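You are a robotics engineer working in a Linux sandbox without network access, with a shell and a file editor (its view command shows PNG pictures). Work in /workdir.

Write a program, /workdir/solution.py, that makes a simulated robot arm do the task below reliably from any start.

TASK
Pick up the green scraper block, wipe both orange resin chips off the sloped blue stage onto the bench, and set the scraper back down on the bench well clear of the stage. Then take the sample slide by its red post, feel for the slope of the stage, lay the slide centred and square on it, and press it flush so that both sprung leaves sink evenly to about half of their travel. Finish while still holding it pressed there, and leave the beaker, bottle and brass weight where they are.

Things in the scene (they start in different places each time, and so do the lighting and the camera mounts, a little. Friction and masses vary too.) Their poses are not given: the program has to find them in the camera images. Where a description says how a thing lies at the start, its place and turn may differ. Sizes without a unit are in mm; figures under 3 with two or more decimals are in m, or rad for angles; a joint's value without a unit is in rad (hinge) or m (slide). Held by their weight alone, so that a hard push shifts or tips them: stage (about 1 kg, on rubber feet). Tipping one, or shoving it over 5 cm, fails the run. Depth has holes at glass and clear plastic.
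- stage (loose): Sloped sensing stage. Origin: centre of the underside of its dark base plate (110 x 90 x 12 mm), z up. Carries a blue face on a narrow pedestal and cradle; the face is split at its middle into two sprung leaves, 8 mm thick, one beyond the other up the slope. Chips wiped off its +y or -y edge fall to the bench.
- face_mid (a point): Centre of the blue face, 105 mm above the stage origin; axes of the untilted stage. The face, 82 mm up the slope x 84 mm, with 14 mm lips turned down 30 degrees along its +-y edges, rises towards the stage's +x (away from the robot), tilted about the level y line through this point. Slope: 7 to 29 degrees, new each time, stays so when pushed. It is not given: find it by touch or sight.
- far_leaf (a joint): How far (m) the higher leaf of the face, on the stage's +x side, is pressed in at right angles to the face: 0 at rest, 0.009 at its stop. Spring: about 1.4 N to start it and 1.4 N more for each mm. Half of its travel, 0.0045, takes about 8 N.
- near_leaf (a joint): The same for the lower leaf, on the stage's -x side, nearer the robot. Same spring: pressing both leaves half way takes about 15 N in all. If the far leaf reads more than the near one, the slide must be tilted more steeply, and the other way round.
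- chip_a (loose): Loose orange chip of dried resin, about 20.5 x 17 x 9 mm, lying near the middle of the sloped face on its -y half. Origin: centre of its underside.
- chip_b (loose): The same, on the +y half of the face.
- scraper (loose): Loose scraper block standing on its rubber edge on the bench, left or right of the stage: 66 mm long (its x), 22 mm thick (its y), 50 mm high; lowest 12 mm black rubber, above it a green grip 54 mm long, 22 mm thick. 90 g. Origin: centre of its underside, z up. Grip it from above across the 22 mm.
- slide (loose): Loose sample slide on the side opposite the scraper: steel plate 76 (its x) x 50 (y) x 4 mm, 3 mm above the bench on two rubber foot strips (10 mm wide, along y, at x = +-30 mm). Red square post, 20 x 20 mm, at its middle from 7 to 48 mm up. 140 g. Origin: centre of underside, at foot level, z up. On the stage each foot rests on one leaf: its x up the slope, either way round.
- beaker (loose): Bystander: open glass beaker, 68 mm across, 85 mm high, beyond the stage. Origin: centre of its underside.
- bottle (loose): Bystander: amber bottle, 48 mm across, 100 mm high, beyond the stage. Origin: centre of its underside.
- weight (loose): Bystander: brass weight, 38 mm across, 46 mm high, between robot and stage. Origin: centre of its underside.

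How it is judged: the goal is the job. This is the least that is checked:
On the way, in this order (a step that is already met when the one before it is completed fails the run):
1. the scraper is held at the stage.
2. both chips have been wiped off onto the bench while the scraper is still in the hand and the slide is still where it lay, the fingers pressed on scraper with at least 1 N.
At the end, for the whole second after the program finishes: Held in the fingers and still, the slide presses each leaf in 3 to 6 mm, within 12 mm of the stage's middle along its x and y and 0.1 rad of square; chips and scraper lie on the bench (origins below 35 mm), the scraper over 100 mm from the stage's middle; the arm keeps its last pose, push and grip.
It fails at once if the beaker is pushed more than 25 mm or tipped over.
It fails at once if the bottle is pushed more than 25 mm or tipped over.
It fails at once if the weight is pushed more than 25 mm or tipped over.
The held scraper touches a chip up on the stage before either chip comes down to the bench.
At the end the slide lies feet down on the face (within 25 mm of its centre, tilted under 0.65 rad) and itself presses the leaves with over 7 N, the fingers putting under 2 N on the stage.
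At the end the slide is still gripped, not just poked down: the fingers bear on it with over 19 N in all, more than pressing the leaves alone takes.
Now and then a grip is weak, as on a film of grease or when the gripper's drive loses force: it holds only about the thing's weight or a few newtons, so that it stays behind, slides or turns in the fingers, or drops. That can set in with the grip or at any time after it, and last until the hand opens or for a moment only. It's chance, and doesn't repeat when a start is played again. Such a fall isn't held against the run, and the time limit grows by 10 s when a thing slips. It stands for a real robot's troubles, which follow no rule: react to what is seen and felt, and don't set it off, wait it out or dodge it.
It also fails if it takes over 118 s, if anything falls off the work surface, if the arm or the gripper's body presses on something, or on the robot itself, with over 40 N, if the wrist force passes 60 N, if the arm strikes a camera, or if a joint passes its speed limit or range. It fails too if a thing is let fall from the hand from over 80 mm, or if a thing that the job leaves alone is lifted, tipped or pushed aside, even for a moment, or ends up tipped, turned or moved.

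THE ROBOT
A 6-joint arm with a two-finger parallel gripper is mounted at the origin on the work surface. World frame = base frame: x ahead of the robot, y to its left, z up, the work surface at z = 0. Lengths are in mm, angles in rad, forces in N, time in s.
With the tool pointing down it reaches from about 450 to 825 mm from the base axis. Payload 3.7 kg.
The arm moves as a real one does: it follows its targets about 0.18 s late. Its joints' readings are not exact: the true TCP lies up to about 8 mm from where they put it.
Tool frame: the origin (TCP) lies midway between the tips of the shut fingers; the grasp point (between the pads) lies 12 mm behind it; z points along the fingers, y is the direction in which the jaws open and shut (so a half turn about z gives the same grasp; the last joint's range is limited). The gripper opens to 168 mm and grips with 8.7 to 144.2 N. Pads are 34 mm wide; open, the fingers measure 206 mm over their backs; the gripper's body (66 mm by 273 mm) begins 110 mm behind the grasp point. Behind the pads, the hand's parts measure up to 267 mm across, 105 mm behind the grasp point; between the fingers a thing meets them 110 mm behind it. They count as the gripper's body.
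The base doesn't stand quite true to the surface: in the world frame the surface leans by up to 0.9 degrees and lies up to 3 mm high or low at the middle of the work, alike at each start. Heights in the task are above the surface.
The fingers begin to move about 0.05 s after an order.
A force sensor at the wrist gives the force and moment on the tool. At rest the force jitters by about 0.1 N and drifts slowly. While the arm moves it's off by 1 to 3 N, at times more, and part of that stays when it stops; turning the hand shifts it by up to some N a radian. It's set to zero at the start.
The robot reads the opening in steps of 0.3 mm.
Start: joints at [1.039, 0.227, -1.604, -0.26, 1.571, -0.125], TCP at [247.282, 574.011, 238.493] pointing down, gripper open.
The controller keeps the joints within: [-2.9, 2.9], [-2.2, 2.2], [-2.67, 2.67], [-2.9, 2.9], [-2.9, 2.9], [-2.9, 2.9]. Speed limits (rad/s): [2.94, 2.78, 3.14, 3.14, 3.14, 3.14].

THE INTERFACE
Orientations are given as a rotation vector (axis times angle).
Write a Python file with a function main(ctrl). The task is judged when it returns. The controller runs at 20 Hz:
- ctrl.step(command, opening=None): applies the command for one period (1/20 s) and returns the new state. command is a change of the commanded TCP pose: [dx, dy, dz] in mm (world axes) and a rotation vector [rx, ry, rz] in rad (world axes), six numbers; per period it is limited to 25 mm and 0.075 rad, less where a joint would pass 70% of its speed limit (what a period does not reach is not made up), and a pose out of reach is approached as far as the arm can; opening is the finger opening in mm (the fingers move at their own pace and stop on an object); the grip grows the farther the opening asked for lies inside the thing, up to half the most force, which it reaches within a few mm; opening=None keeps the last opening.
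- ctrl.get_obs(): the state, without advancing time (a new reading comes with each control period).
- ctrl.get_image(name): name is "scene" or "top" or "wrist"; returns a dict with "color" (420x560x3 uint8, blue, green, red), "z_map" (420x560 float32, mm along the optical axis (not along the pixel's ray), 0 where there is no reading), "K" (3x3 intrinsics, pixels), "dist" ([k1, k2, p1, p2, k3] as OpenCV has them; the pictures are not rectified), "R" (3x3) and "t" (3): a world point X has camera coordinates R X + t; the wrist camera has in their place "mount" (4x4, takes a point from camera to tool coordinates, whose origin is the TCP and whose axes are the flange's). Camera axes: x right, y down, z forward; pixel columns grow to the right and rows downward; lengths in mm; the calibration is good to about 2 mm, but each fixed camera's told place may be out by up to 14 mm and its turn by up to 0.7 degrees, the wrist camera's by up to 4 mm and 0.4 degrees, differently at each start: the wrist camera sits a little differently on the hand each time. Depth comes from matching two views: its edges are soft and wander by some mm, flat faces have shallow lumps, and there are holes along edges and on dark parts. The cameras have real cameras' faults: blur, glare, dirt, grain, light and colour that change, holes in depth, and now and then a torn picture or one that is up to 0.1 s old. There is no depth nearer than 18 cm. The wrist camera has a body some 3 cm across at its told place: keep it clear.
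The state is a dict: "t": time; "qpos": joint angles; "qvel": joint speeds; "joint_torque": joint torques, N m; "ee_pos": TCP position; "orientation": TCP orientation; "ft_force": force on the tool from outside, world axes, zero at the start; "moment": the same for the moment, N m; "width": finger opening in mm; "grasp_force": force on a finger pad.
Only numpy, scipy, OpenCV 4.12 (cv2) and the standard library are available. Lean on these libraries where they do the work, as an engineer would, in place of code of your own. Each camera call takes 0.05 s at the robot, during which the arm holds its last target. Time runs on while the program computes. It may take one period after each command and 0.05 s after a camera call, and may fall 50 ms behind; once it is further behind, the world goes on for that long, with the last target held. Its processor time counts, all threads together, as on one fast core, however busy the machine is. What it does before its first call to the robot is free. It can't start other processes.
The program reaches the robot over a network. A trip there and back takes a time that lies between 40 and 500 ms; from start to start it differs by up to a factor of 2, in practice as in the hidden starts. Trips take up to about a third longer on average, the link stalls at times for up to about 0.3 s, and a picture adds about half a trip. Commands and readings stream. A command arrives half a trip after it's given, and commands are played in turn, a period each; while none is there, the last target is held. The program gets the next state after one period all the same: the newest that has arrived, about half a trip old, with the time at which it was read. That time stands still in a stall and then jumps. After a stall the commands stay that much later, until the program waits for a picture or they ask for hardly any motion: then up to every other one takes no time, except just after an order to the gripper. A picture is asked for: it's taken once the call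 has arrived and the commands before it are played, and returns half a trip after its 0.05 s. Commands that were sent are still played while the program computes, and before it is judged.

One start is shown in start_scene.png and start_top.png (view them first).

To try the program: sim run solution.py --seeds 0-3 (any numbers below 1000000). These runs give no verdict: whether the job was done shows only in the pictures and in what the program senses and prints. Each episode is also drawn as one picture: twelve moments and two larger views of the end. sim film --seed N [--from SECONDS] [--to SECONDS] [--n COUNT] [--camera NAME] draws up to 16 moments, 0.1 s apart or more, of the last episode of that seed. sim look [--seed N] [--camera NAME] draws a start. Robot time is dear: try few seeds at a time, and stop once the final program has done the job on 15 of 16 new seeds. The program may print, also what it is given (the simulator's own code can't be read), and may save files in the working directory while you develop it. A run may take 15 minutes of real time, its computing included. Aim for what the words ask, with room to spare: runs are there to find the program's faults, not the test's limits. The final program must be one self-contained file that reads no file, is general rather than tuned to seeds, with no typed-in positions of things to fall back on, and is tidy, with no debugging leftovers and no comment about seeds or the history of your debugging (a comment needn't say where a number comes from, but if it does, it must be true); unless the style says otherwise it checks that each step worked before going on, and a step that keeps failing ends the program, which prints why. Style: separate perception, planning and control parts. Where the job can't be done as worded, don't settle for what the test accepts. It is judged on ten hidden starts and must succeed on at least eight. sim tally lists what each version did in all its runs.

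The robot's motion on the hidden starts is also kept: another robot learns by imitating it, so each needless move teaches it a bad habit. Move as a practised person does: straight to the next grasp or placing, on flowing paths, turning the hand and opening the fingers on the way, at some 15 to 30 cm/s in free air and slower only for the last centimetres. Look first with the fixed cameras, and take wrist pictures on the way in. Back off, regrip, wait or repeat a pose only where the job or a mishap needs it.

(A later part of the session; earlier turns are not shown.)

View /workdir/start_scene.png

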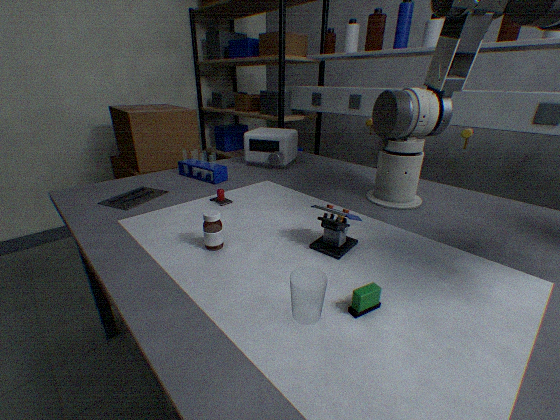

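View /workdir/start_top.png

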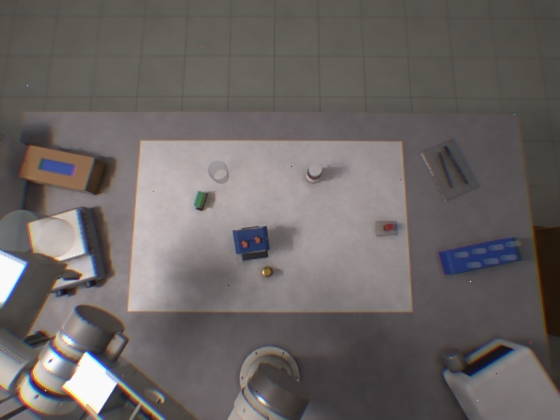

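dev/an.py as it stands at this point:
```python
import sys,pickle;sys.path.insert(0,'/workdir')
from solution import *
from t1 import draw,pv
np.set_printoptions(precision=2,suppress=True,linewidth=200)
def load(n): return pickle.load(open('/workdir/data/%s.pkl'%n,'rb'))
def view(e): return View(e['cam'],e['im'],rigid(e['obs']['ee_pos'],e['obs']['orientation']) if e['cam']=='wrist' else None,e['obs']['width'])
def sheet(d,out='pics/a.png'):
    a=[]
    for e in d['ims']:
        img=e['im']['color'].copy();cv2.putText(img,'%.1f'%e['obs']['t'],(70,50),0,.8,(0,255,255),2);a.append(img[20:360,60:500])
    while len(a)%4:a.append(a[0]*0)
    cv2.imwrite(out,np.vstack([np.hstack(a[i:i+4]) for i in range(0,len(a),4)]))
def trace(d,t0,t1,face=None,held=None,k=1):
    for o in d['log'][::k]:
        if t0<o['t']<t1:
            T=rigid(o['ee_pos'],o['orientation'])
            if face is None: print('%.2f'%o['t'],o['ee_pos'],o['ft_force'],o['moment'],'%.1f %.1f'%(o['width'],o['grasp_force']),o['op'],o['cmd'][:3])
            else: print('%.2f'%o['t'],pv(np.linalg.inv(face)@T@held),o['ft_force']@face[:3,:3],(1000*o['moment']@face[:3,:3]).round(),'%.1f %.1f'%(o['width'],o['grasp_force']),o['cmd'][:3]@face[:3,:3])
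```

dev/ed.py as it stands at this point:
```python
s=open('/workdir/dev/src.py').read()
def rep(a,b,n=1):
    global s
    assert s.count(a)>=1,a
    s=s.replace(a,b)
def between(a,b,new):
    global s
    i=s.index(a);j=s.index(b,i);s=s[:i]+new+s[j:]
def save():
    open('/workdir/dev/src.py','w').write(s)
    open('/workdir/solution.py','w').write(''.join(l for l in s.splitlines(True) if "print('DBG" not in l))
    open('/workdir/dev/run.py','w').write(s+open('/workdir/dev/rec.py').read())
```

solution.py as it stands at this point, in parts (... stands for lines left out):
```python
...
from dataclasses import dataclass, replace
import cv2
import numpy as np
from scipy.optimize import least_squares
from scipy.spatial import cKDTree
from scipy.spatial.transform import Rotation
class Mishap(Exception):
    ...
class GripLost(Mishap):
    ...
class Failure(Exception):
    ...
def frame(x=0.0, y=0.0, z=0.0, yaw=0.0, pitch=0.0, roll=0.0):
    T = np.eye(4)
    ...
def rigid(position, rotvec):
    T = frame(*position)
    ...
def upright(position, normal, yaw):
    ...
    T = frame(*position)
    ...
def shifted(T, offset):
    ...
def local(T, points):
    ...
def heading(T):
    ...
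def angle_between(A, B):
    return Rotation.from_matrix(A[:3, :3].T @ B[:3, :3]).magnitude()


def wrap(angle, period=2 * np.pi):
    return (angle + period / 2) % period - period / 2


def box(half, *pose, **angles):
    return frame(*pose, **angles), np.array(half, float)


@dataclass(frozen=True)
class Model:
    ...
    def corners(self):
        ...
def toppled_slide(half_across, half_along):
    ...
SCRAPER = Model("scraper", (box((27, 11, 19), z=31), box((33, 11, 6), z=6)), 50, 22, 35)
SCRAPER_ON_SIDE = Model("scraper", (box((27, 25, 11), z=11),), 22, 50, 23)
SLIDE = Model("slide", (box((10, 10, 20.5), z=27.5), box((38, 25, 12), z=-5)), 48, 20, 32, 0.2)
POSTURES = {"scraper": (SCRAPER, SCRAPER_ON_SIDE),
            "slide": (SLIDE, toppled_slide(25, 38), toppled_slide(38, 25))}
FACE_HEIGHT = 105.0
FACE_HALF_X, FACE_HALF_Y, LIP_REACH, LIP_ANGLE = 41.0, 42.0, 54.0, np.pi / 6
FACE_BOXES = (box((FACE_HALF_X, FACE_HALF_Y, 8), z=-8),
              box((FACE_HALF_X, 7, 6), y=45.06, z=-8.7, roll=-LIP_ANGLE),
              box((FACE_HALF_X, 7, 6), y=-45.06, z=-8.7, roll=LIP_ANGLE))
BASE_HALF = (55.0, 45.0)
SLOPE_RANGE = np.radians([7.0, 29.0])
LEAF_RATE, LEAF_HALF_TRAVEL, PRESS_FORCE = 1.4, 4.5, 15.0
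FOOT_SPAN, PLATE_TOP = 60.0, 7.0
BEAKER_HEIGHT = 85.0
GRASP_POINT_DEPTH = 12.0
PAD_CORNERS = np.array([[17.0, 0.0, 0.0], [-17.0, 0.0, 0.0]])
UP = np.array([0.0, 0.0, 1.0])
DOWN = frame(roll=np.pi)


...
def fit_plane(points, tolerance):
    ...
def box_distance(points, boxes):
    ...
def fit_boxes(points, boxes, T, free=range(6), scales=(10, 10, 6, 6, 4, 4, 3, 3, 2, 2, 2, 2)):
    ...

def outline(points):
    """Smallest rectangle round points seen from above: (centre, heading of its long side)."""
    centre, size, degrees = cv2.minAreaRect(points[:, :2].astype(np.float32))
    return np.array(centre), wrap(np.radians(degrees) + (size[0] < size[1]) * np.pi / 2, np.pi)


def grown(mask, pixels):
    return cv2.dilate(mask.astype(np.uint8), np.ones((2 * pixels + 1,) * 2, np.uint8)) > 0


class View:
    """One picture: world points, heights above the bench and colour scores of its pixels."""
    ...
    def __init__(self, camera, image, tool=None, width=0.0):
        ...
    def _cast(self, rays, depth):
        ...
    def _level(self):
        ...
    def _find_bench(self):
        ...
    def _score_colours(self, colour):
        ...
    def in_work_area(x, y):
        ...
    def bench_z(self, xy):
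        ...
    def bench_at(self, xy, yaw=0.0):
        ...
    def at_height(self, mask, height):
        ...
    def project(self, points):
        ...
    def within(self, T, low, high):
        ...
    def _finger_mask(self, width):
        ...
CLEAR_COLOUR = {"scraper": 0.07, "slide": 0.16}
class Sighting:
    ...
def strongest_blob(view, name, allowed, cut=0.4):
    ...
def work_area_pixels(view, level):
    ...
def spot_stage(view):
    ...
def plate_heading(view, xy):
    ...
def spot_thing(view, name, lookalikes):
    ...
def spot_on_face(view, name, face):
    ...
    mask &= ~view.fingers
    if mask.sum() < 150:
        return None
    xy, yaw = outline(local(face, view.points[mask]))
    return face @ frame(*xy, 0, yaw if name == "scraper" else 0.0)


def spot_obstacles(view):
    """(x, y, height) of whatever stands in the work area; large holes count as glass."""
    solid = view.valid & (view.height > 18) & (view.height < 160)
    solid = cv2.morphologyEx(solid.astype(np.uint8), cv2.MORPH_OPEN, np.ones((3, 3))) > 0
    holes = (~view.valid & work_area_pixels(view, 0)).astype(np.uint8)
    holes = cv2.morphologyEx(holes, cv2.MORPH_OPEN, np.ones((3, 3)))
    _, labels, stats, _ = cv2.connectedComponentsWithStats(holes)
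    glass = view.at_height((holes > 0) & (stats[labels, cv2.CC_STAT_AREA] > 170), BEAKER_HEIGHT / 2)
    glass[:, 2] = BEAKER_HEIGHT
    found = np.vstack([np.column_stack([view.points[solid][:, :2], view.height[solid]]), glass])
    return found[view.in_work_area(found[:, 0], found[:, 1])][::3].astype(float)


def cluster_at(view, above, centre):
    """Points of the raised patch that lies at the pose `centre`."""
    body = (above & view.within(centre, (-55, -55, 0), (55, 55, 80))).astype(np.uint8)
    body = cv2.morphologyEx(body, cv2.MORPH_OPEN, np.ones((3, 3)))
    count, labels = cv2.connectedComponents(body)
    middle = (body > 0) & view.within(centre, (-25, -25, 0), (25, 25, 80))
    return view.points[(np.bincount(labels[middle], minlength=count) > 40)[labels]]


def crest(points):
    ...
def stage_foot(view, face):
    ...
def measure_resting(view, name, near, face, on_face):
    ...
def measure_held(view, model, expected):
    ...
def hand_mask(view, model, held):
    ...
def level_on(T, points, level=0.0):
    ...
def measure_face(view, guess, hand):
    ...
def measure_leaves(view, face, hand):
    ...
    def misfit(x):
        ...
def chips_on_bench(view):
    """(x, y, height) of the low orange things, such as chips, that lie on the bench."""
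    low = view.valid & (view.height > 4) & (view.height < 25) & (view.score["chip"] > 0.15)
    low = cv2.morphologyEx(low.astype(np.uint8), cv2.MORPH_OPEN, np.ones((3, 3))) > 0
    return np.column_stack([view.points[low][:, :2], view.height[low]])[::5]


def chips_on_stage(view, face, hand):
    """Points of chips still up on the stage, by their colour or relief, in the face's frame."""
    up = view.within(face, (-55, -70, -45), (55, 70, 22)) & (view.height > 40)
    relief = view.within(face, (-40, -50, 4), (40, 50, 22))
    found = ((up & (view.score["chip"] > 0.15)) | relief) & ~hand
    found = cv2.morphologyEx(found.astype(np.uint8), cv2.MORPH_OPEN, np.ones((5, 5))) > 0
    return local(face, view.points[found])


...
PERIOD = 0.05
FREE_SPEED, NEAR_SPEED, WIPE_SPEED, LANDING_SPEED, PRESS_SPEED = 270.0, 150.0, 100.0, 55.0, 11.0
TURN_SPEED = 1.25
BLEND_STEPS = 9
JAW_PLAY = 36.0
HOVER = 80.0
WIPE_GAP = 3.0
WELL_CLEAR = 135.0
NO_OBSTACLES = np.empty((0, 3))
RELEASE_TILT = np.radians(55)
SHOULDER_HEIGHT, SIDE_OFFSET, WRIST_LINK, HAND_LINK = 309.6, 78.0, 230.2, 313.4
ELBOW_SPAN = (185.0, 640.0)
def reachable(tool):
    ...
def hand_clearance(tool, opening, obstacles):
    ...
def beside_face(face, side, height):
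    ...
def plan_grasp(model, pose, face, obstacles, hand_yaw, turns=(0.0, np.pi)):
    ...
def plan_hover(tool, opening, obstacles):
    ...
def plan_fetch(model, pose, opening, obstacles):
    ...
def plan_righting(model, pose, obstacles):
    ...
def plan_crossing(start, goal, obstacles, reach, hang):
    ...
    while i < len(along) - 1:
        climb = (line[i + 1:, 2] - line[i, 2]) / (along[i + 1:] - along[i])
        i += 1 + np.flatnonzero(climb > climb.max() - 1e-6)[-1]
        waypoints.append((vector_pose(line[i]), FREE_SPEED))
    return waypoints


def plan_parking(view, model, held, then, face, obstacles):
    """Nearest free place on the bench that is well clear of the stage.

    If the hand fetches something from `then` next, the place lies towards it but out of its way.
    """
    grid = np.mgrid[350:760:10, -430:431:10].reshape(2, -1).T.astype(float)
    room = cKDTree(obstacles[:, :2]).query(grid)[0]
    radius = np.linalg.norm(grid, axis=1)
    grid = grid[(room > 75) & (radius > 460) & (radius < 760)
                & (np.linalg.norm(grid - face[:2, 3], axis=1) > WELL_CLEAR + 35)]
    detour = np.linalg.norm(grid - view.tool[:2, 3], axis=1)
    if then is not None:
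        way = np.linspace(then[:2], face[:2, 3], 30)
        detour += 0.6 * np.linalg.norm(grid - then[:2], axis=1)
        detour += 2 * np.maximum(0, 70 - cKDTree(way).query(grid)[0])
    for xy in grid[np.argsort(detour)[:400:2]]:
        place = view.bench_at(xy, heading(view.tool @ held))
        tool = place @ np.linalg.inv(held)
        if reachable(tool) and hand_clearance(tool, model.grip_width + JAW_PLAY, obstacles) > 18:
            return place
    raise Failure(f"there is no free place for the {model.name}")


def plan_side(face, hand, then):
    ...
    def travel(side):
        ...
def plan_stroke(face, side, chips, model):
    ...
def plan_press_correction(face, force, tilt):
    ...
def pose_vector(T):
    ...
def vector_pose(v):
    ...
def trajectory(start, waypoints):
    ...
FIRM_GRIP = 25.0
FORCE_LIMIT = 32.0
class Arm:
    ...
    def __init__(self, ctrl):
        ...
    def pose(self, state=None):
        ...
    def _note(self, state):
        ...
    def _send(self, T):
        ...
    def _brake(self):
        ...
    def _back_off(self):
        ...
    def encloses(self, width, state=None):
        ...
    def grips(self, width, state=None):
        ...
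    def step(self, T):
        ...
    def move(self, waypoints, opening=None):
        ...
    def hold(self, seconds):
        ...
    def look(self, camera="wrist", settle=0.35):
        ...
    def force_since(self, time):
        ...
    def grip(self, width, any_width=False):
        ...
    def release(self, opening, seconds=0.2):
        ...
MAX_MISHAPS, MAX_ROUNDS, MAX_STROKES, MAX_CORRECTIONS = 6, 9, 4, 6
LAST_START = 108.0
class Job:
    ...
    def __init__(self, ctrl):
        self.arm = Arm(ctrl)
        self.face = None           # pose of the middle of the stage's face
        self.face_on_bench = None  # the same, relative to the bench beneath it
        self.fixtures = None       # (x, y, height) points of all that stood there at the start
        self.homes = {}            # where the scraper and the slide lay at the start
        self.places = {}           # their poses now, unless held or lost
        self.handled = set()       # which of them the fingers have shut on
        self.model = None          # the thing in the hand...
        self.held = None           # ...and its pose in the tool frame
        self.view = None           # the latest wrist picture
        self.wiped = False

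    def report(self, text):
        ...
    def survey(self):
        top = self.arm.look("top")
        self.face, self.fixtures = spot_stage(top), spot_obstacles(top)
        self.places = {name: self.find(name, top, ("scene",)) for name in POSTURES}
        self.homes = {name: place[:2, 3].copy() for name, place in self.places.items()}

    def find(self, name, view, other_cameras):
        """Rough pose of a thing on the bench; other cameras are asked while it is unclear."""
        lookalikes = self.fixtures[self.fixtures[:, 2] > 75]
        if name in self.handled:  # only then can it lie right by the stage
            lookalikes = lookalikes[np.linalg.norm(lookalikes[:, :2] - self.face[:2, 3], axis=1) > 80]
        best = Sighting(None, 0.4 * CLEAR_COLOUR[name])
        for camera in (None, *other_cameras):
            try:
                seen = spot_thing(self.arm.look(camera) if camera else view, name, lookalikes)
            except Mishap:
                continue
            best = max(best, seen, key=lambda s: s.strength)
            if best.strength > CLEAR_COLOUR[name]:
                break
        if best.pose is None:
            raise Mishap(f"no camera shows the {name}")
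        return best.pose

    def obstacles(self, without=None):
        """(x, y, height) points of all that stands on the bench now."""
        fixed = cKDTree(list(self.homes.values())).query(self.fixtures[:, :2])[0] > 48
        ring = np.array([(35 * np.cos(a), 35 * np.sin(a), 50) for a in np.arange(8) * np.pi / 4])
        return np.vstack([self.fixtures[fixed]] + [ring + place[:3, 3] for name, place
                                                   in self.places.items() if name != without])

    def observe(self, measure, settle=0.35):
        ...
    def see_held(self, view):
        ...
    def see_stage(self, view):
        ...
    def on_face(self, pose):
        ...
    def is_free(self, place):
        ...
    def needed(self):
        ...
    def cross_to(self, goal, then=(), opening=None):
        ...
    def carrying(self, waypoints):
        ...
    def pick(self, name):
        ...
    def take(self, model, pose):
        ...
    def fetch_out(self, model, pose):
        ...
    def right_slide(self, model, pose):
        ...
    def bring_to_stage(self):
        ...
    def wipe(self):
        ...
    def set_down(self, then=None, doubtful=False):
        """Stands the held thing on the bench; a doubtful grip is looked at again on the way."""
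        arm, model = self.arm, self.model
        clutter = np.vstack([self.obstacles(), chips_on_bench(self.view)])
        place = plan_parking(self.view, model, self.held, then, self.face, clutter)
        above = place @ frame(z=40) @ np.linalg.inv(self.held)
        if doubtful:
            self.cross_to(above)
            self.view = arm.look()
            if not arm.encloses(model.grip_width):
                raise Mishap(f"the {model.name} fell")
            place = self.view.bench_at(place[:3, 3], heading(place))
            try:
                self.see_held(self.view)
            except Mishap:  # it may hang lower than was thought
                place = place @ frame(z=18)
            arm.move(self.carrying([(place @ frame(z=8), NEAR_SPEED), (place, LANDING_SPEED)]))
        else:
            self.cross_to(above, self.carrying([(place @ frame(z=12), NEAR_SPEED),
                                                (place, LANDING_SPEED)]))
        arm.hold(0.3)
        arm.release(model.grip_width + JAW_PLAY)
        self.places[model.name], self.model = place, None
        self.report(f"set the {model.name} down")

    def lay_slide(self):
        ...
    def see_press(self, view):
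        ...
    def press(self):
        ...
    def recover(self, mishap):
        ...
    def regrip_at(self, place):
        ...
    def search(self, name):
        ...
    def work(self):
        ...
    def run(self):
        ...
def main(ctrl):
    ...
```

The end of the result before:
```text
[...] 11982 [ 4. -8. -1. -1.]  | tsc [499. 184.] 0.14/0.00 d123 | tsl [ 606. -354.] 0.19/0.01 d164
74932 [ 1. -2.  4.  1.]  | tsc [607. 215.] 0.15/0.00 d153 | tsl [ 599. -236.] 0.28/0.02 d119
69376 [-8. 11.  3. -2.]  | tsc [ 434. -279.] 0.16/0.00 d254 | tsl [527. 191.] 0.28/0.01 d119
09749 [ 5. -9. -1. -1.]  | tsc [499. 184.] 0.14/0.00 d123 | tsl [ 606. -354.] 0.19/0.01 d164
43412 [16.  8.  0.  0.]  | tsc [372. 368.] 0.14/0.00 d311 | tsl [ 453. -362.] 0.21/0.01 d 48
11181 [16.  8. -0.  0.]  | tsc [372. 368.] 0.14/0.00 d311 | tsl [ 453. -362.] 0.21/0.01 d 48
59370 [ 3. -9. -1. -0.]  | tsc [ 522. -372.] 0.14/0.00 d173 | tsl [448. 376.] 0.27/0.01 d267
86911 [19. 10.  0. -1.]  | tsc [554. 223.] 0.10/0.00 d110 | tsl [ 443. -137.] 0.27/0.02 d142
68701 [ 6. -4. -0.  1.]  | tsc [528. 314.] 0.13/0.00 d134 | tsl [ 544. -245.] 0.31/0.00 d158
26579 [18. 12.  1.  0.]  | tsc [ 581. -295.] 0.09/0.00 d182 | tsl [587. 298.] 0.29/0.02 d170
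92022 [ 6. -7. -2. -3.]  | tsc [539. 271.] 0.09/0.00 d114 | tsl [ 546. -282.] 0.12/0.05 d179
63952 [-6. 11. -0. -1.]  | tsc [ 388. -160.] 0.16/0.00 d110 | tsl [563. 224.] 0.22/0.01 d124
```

```bash
cd /workdir/dev; cat > t7.py <<'E'
from an import *
import glob
a=[];seen=set()
for f in sorted(glob.glob('/workdir/data/*.pkl')):
    d=pickle.load(open(f,'rb'))
    im=d['top'] if 'top' in d else d['ims'][0]['im']
    key=round(im['t'][0],1)
    if key in seen: continue
    seen.add(key)
    v=View('top',im);F=spot_stage(v)
    holes=cv2.morphologyEx((~v.valid&work_area_pixels(v,0)).astype(np.uint8),cv2.MORPH_OPEN,np.ones((3,3)))
    n,l,st,c=cv2.connectedComponentsWithStats(holes);s=''
    for i in range(1,n):
        if st[i,4]>100:
            p=v.at_height(l==i,42).mean(0);s+=' (%d %dx%d at %s rel %s br %d)'%(st[i,4],st[i,2],st[i,3],p[:2].round(),(p[:2]-F[:2,3]).round(),im['color'][l==i].mean())
    print(f[-9:-4],s)
    img=im['color'].copy();img[~v.valid]=(255,0,255);a.append(img[110:320,100:460])
a+=[a[0]*0]*(-len(a)%5);cv2.imwrite('../pics/a.png',np.vstack([np.hstack(a[i:i+5]) for i in range(0,len(a),5)]))
E
python3 t7.py
```

View /workdir/pics/a.png

```text
14704  (206 20x17 at [764. 134.] rel [141.  44.] br 205)
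15504  (294 21x23 at [745. 153.] rel [181.  89.] br 145)
15653  (192 20x17 at [693. 221.] rel [201. 193.] br 194) (172 13x16 at [651. 343.] rel [158. 314.] br 223)
15855  (199 20x17 at [691. 157.] rel [ 29. 249.] br 181)
19911  (310 21x23 at [744. 151.] rel [206. 228.] br 145)
20757  (414 32x25 at [705. 194.] rel [ 62. 230.] br 223)
37919  (198 20x16 at [740. 132.] rel [217. 142.] br 128)
38113  (490 31x36 at [746.  52.] rel [126.  -1.] br 245) (195 19x18 at [722. 161.] rel [102. 107.] br 240) (1908 52x86 at [ 531. -414.] rel [ -89. -468.] br 242) (284 18x28 at [645. 374.] rel [ 25. 320.] br 247) (433 23x29 at [568. -87.] rel [ -52. -140.] br 245) (341 28x20 at [ 536. -244.] rel [ -84. -297.] br 243)
38541  (289 19x24 at [693.  96.] rel [139. -26.] br 161)
39589  (302 19x24 at [761.  93.] rel [282.  44.] br 153)
73920  (318 21x24 at [731. 222.] rel [165. 233.] br 186)
27223  (195 19x16 at [754. 120.] rel [261.  21.] br 218) (232 24x16 at [739. 210.] rel [247. 111.] br 232) (160 12x17 at [ 748. -344.] rel [ 256. -443.] br 236) (220 17x22 at [624. 328.] rel [131. 229.] br 241) (173 15x18 at [ 643. -280.] rel [ 150. -379.] br 245) (662 34x37 at [ 538. -420.] rel [  46. -519.] br 247) (138 15x18 at [402. -39.] rel [ -91. -138.] br 247) (103 12x11 at [373.  67.] rel [-119.  -32.] br 248) (233 22x21 at [330. 292.] rel [-162.  193.] br 248) (108 14x13 at [332. 218.] rel [-160.  119.] br 248) (244 20x17 at [ 275. -325.] rel [-217. -424.] br 248)
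89622  (214 20x18 at [764. 206.] rel [283. 233.] br 162)
26131  (208 19x19 at [770. 230.] rel [191. 276.] br 149)
46866  (127 16x10 at [ 793. -121.] rel [183. -67.] br 225) (1196 61x64 at [ 685. -336.] rel [  74. -282.] br 225) (193 19x17 at [709. 171.] rel [ 98. 225.] br 186)
20492  (322 21x24 at [766. 253.] rel [ 86. 148.] br 152)
11982  (314 20x24 at [759. 150.] rel [182. 129.] br 149)
69376  (187 19x17 at [681. 156.] rel [ 85. 169.] br 165) (103 12x11 at [322.   1.] rel [-274.   15.] br 157)
43412  (180 12x18 at [ 728. -424.] rel [ 136. -501.] br 244) (352 25x24 at [ 700. -143.] rel [ 108. -221.] br 245) (119 15x11 at [710. -55.] rel [ 118. -133.] br 243) (186 19x16 at [694. 200.] rel [101. 123.] br 219) (244 19x15 at [ 574. -437.] rel [ -18. -515.] br 245) (200 13x20 at [ 433. -195.] rel [-160. -273.] br 248) (115 13x11 at [440. -85.] rel [-152. -163.] br 247) (182 23x17 at [ 411. -316.] rel [-181. -394.] br 247) (106 8x16 at [ 361. -185.] rel [-232. -263.] br 248) (157 13x15 at [ 368. -448.] rel [-224. -525.] br 246) (300 23x27 at [ 305. -304.] rel [-287. -382.] br 248)
59370  (196 19x17 at [697. 199.] rel [191. 181.] br 137) (408 27x38 at [ 402. -206.] rel [-104. -224.] br 233) (111 19x9 at [ 432. -296.] rel [ -75. -314.] br 233)
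86911  (258 21x17 at [788. 189.] rel [188. 192.] br 230) (286 22x22 at [698. 183.] rel [ 98. 187.] br 182)
68701  (411 32x24 at [749. 145.] rel [100. 150.] br 202) (181 21x12 at [680. 346.] rel [ 30. 352.] br 217)
26579  (190 19x17 at [724. 142.] rel [173. 197.] br 137)
92022  (186 19x16 at [705. 128.] rel [236.   8.] br 148)
63952  (199 19x16 at [702. 137.] rel [179. 202.] br 139)
```

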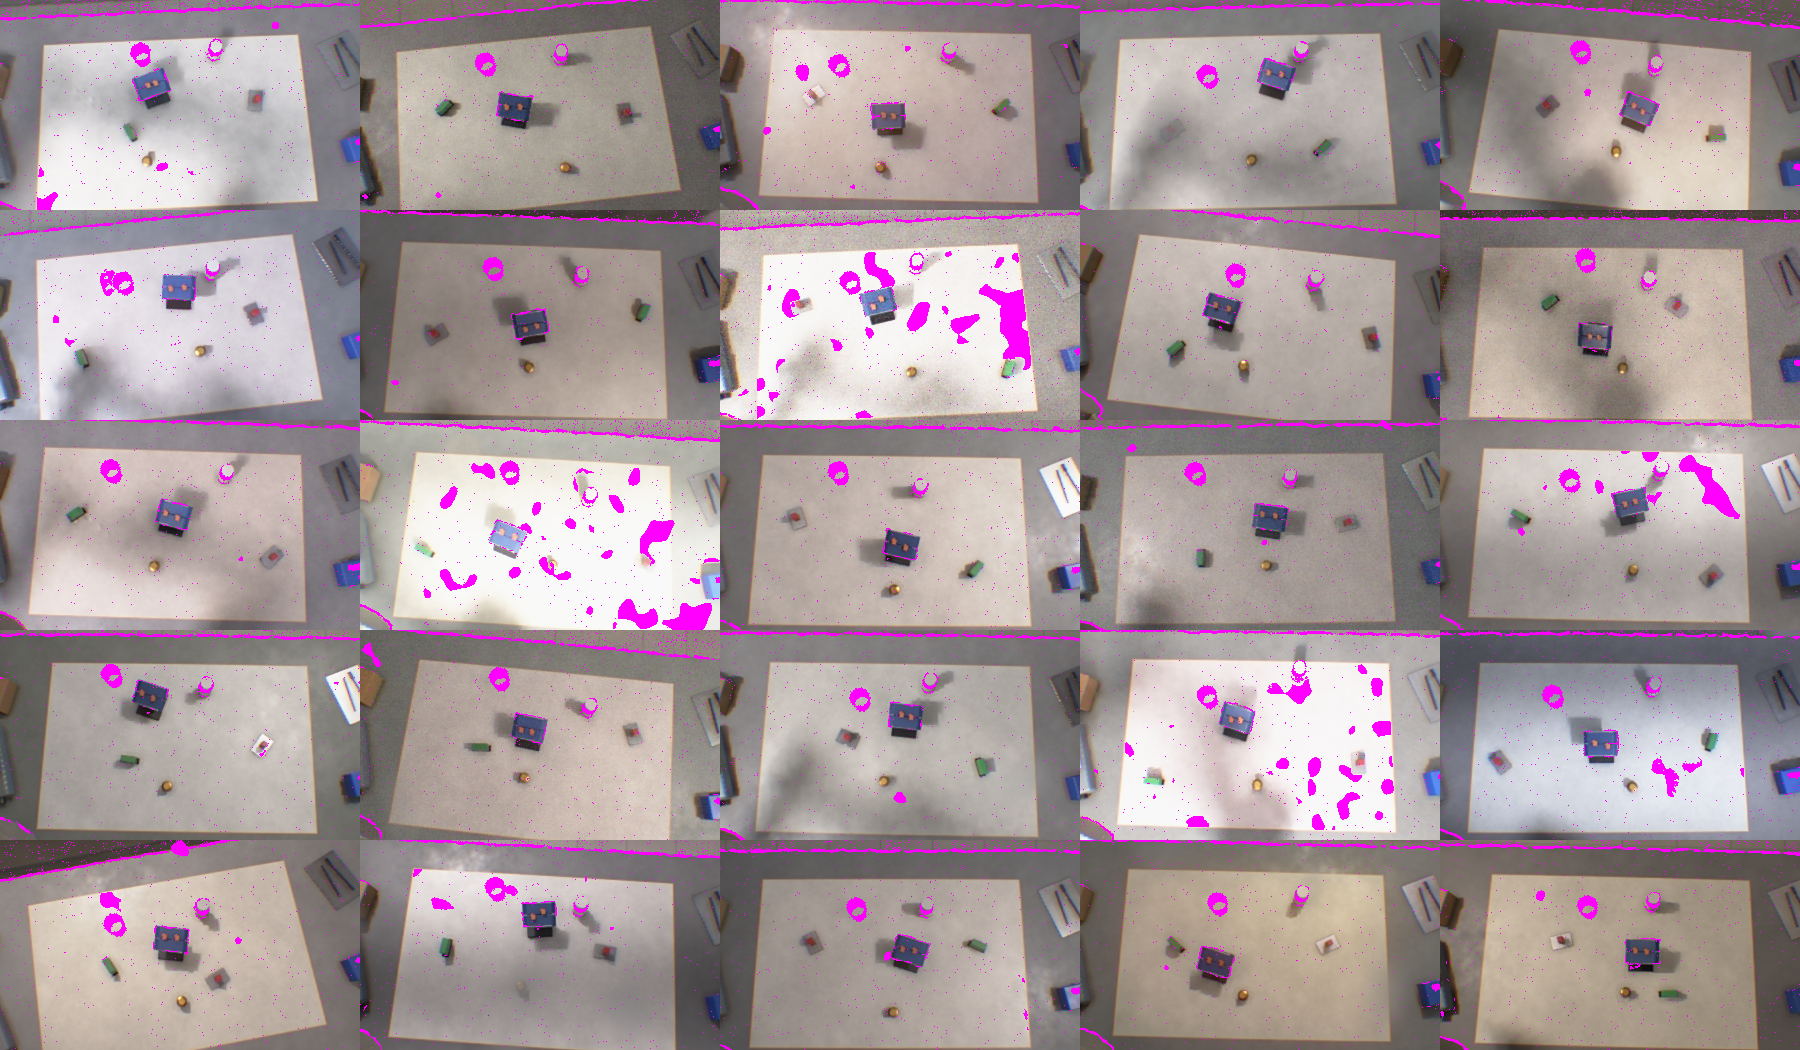

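```bash
cd /workdir/dev; python3 - <<'E'
from ed import *
between("def spot_obstacles","def cluster_at",'''def spot_beaker(view):
    """Place of the beaker, whose wall leaves a ring-shaped hole in the depth seen from above."""
    size = BEAKER_RADIUS * view.K[0, 0] / np.linalg.norm(view.eye - view.bench_point)
    radius = np.hypot(*(np.indices((37, 37)) - 18)) / size
    zones = ((radius > 0.6) & (radius < 1.0), radius < 0.25, (radius > 1.35) & (radius < 1.7))
    kernel = sum(gain * zone / zone.sum() for gain, zone in zip((1.0, -0.6, -0.6), zones))
    match = cv2.filter2D((~view.valid).astype(np.float32), -1, kernel)
    match *= work_area_pixels(view, 0) & ~grown(view.valid & (view.height > 70), 2)
    return view.at_height(match == match.max(), BEAKER_HEIGHT / 2)[0]


def spot_obstacles(view):
    """(x, y, height) points of whatever stands in the work area."""
    solid = opened(view.valid & (view.height > 18) & (view.height < 160), 3)
    found = np.column_stack([view.points[solid][:, :2], view.height[solid]])[::3]
    found = found[view.in_work_area(found[:, 0], found[:, 1])]
    return np.vstack([found, disc(spot_beaker(view), BEAKER_RADIUS + 2, BEAKER_HEIGHT)])


def spot_blind(view):
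    """Places on the bench where the depth has holes, so that something may stand unseen."""
    return view.at_height(opened(~view.valid, 5) & work_area_pixels(view, 0), 20)[::5, :2]


''')
rep('''def grown(''','''def opened(mask, pixels):
    kernel = np.ones((pixels, pixels), np.uint8)
    return cv2.morphologyEx(mask.astype(np.uint8), cv2.MORPH_OPEN, kernel) > 0


def grown(''')
rep('''    body = (above & view.within(centre, (-55, -55, 0), (55, 55, 80))).astype(np.uint8)
    body = cv2.morphologyEx(body, cv2.MORPH_OPEN, np.ones((3, 3)))
    count, labels = cv2.connectedComponents(body)
    middle = (body > 0) & view''','''    body = opened(above & view.within(centre, (-55, -55, 0), (55, 55, 80)), 3)
    count, labels = cv2.connectedComponents(body.astype(np.uint8))
    middle = body & view''')
rep('''    low = view.valid & (view.height > 4) & (view.height < 25) & (view.score["chip"] > 0.15)
    low = cv2.morphologyEx(low.astype(np.uint8), cv2.MORPH_OPEN, np.ones((3, 3))) > 0
''','''    low = opened(view.valid & (view.height > 4) & (view.height < 30) & (view.score["chip"] > 0.15), 3)
''')
rep('''    found = ((up & (view.score["chip"] > 0.15)) | relief) & ~hand
    found = cv2.morphologyEx(found.astype(np.uint8), cv2.MORPH_OPEN, np.ones((5, 5))) > 0
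''','''    found = opened(((up & (view.score["chip"] > 0.15)) | relief) & ~hand, 5)
''')
rep('''def box(half''','''def disc(centre, radius, height):
    """(x, y, height) points that stand for an upright cylinder."""
    rim = radius * np.exp(2j * np.pi * np.arange(16) / 16)
    xy = complex(*centre[:2]) + np.r_[0, rim[::2] / 2, rim]
    return np.column_stack([xy.real, xy.imag, np.full(len(xy), height)])


def box(half''')
rep("BEAKER_HEIGHT = 85.0","BEAKER_RADIUS, BEAKER_HEIGHT = 34.0, 85.0")
rep('''        ring = np.array([(35 * np.cos(a), 35 * np.sin(a), 50) for a in np.arange(8) * np.pi / 4])
        return np.vstack([self.fixtures[fixed]] + [ring + place[:3, 3] for name, place
                                                   in self.places.items() if name != without])
''','''        loose = [disc(place[:3, 3], 35, place[2, 3] + 52)
                 for name, place in self.places.items() if name != without]
        return np.vstack([self.fixtures[fixed], *loose])
''')
rep('''        lookalikes = self.fixtures[self.fixtures[:, 2] > 75]
        if name in self.handled:  # only then can it lie right by the stage
            lookalikes = lookalikes[np.linalg.norm(lookalikes[:, :2] - self.face[:2, 3], axis=1) > 80]
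''','''        off_stage = np.linalg.norm(self.fixtures[:, :2] - self.face[:2, 3], axis=1) > 80
        lookalikes = self.fixtures[off_stage & (self.fixtures[:, 2] > BEAKER_HEIGHT)]
        if name not in self.handled:  # only a fall can bring it right up to the stage
            lookalikes = np.vstack([lookalikes, disc(self.face[:3, 3], 55, FACE_HEIGHT)])
''')
rep("self.face, self.fixtures = spot_stage(top), spot_obstacles(top)","self.face, self.fixtures, self.blind = spot_stage(top), spot_obstacles(top), spot_blind(top)")
rep("        self.homes = {}   ","        self.blind = None          # places where the top camera gave no depth\n        self.homes = {}   ")
rep("then, face, obstacles):","then, face, obstacles, blind):")
rep("self.face, clutter)","self.face, clutter, self.blind)")
rep("    if then is not None:\n        way","    detour += 2 * np.maximum(0, 50 - cKDTree(blind).query(grid)[0])\n    if then is not None:\n        way")
save()
E
python3 - <<'E'
s=open('t7.py').read()
i=s.index("    holes=");j=s.index("    img=")
s=s[:i]+"    b=spot_beaker(v);ob=spot_obstacles(v);lk=np.vstack([ob[ob[:,2]>85],disc(F[:3,3],55,0)]);S=[spot_thing(v,n,lk) for n in POSTURES];print(b.round(),[round(x.strength,2) for x in S],len(spot_blind(v)))\n"+s[j:].replace("a.append(img","[cv2.circle(img,tuple(v.project(p[None].astype(float))[0].astype(int).tolist()),r,c,2) for p,r,c in((b,13,(0,160,0)),(S[0].pose[:3,3]+(0,0,40),14,(255,0,0)),(S[1].pose[:3,3]+(0,0,40),14,(0,0,255)))];a.append(img")
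open('t7.py','w').write(s)
E
python3 t7.py
```

View /workdir/pics/a.png

```text
[739. 123.  41.] [0.1, 0.27] 88
[738. 149.  51.] [0.1, 0.29] 50
[675. 210.  52.] [0.12, 0.1] 90
[670. 147.  43.] [0.12, 0.05] 49
[737. 148.  33.] [0.09, 0.3] 59
[686. 156.  35.] [0.09, 0.27] 78
[721. 123.  47.] [0.15, 0.34] 50
[702. 149.  45.] [0.14, 0.21] 824
[687.  96.  43.] [0.15, 0.31] 51
[752.  89.  47.] [0.15, 0.28] 53
[724. 221.  40.] [0.13, 0.23] 56
[729. 112.  41.] [0.1, 0.12] 598
[742. 195.  43.] [0.11, 0.24] 54
[748. 217.  50.] [0.09, 0.27] 66
[689. 162.  46.] [0.14, 0.25] 334
[757. 250.  44.] [0.13, 0.13] 61
[752. 146.  42.] [0.14, 0.19] 54
[660. 144.  36.] [0.16, 0.28] 60
[675. 187.  29.] [0.14, 0.22] 466
[678. 186.  54.] [0.14, 0.27] 138
[692. 181.  60.] [0.1, 0.27] 106
[742. 149.  50.] [0.13, 0.31] 113
[702. 133.  40.] [0.09, 0.29] 54
[686. 120.  44.] [0.09, 0.12] 45
[681. 130.  32.] [0.16, 0.22] 61
```

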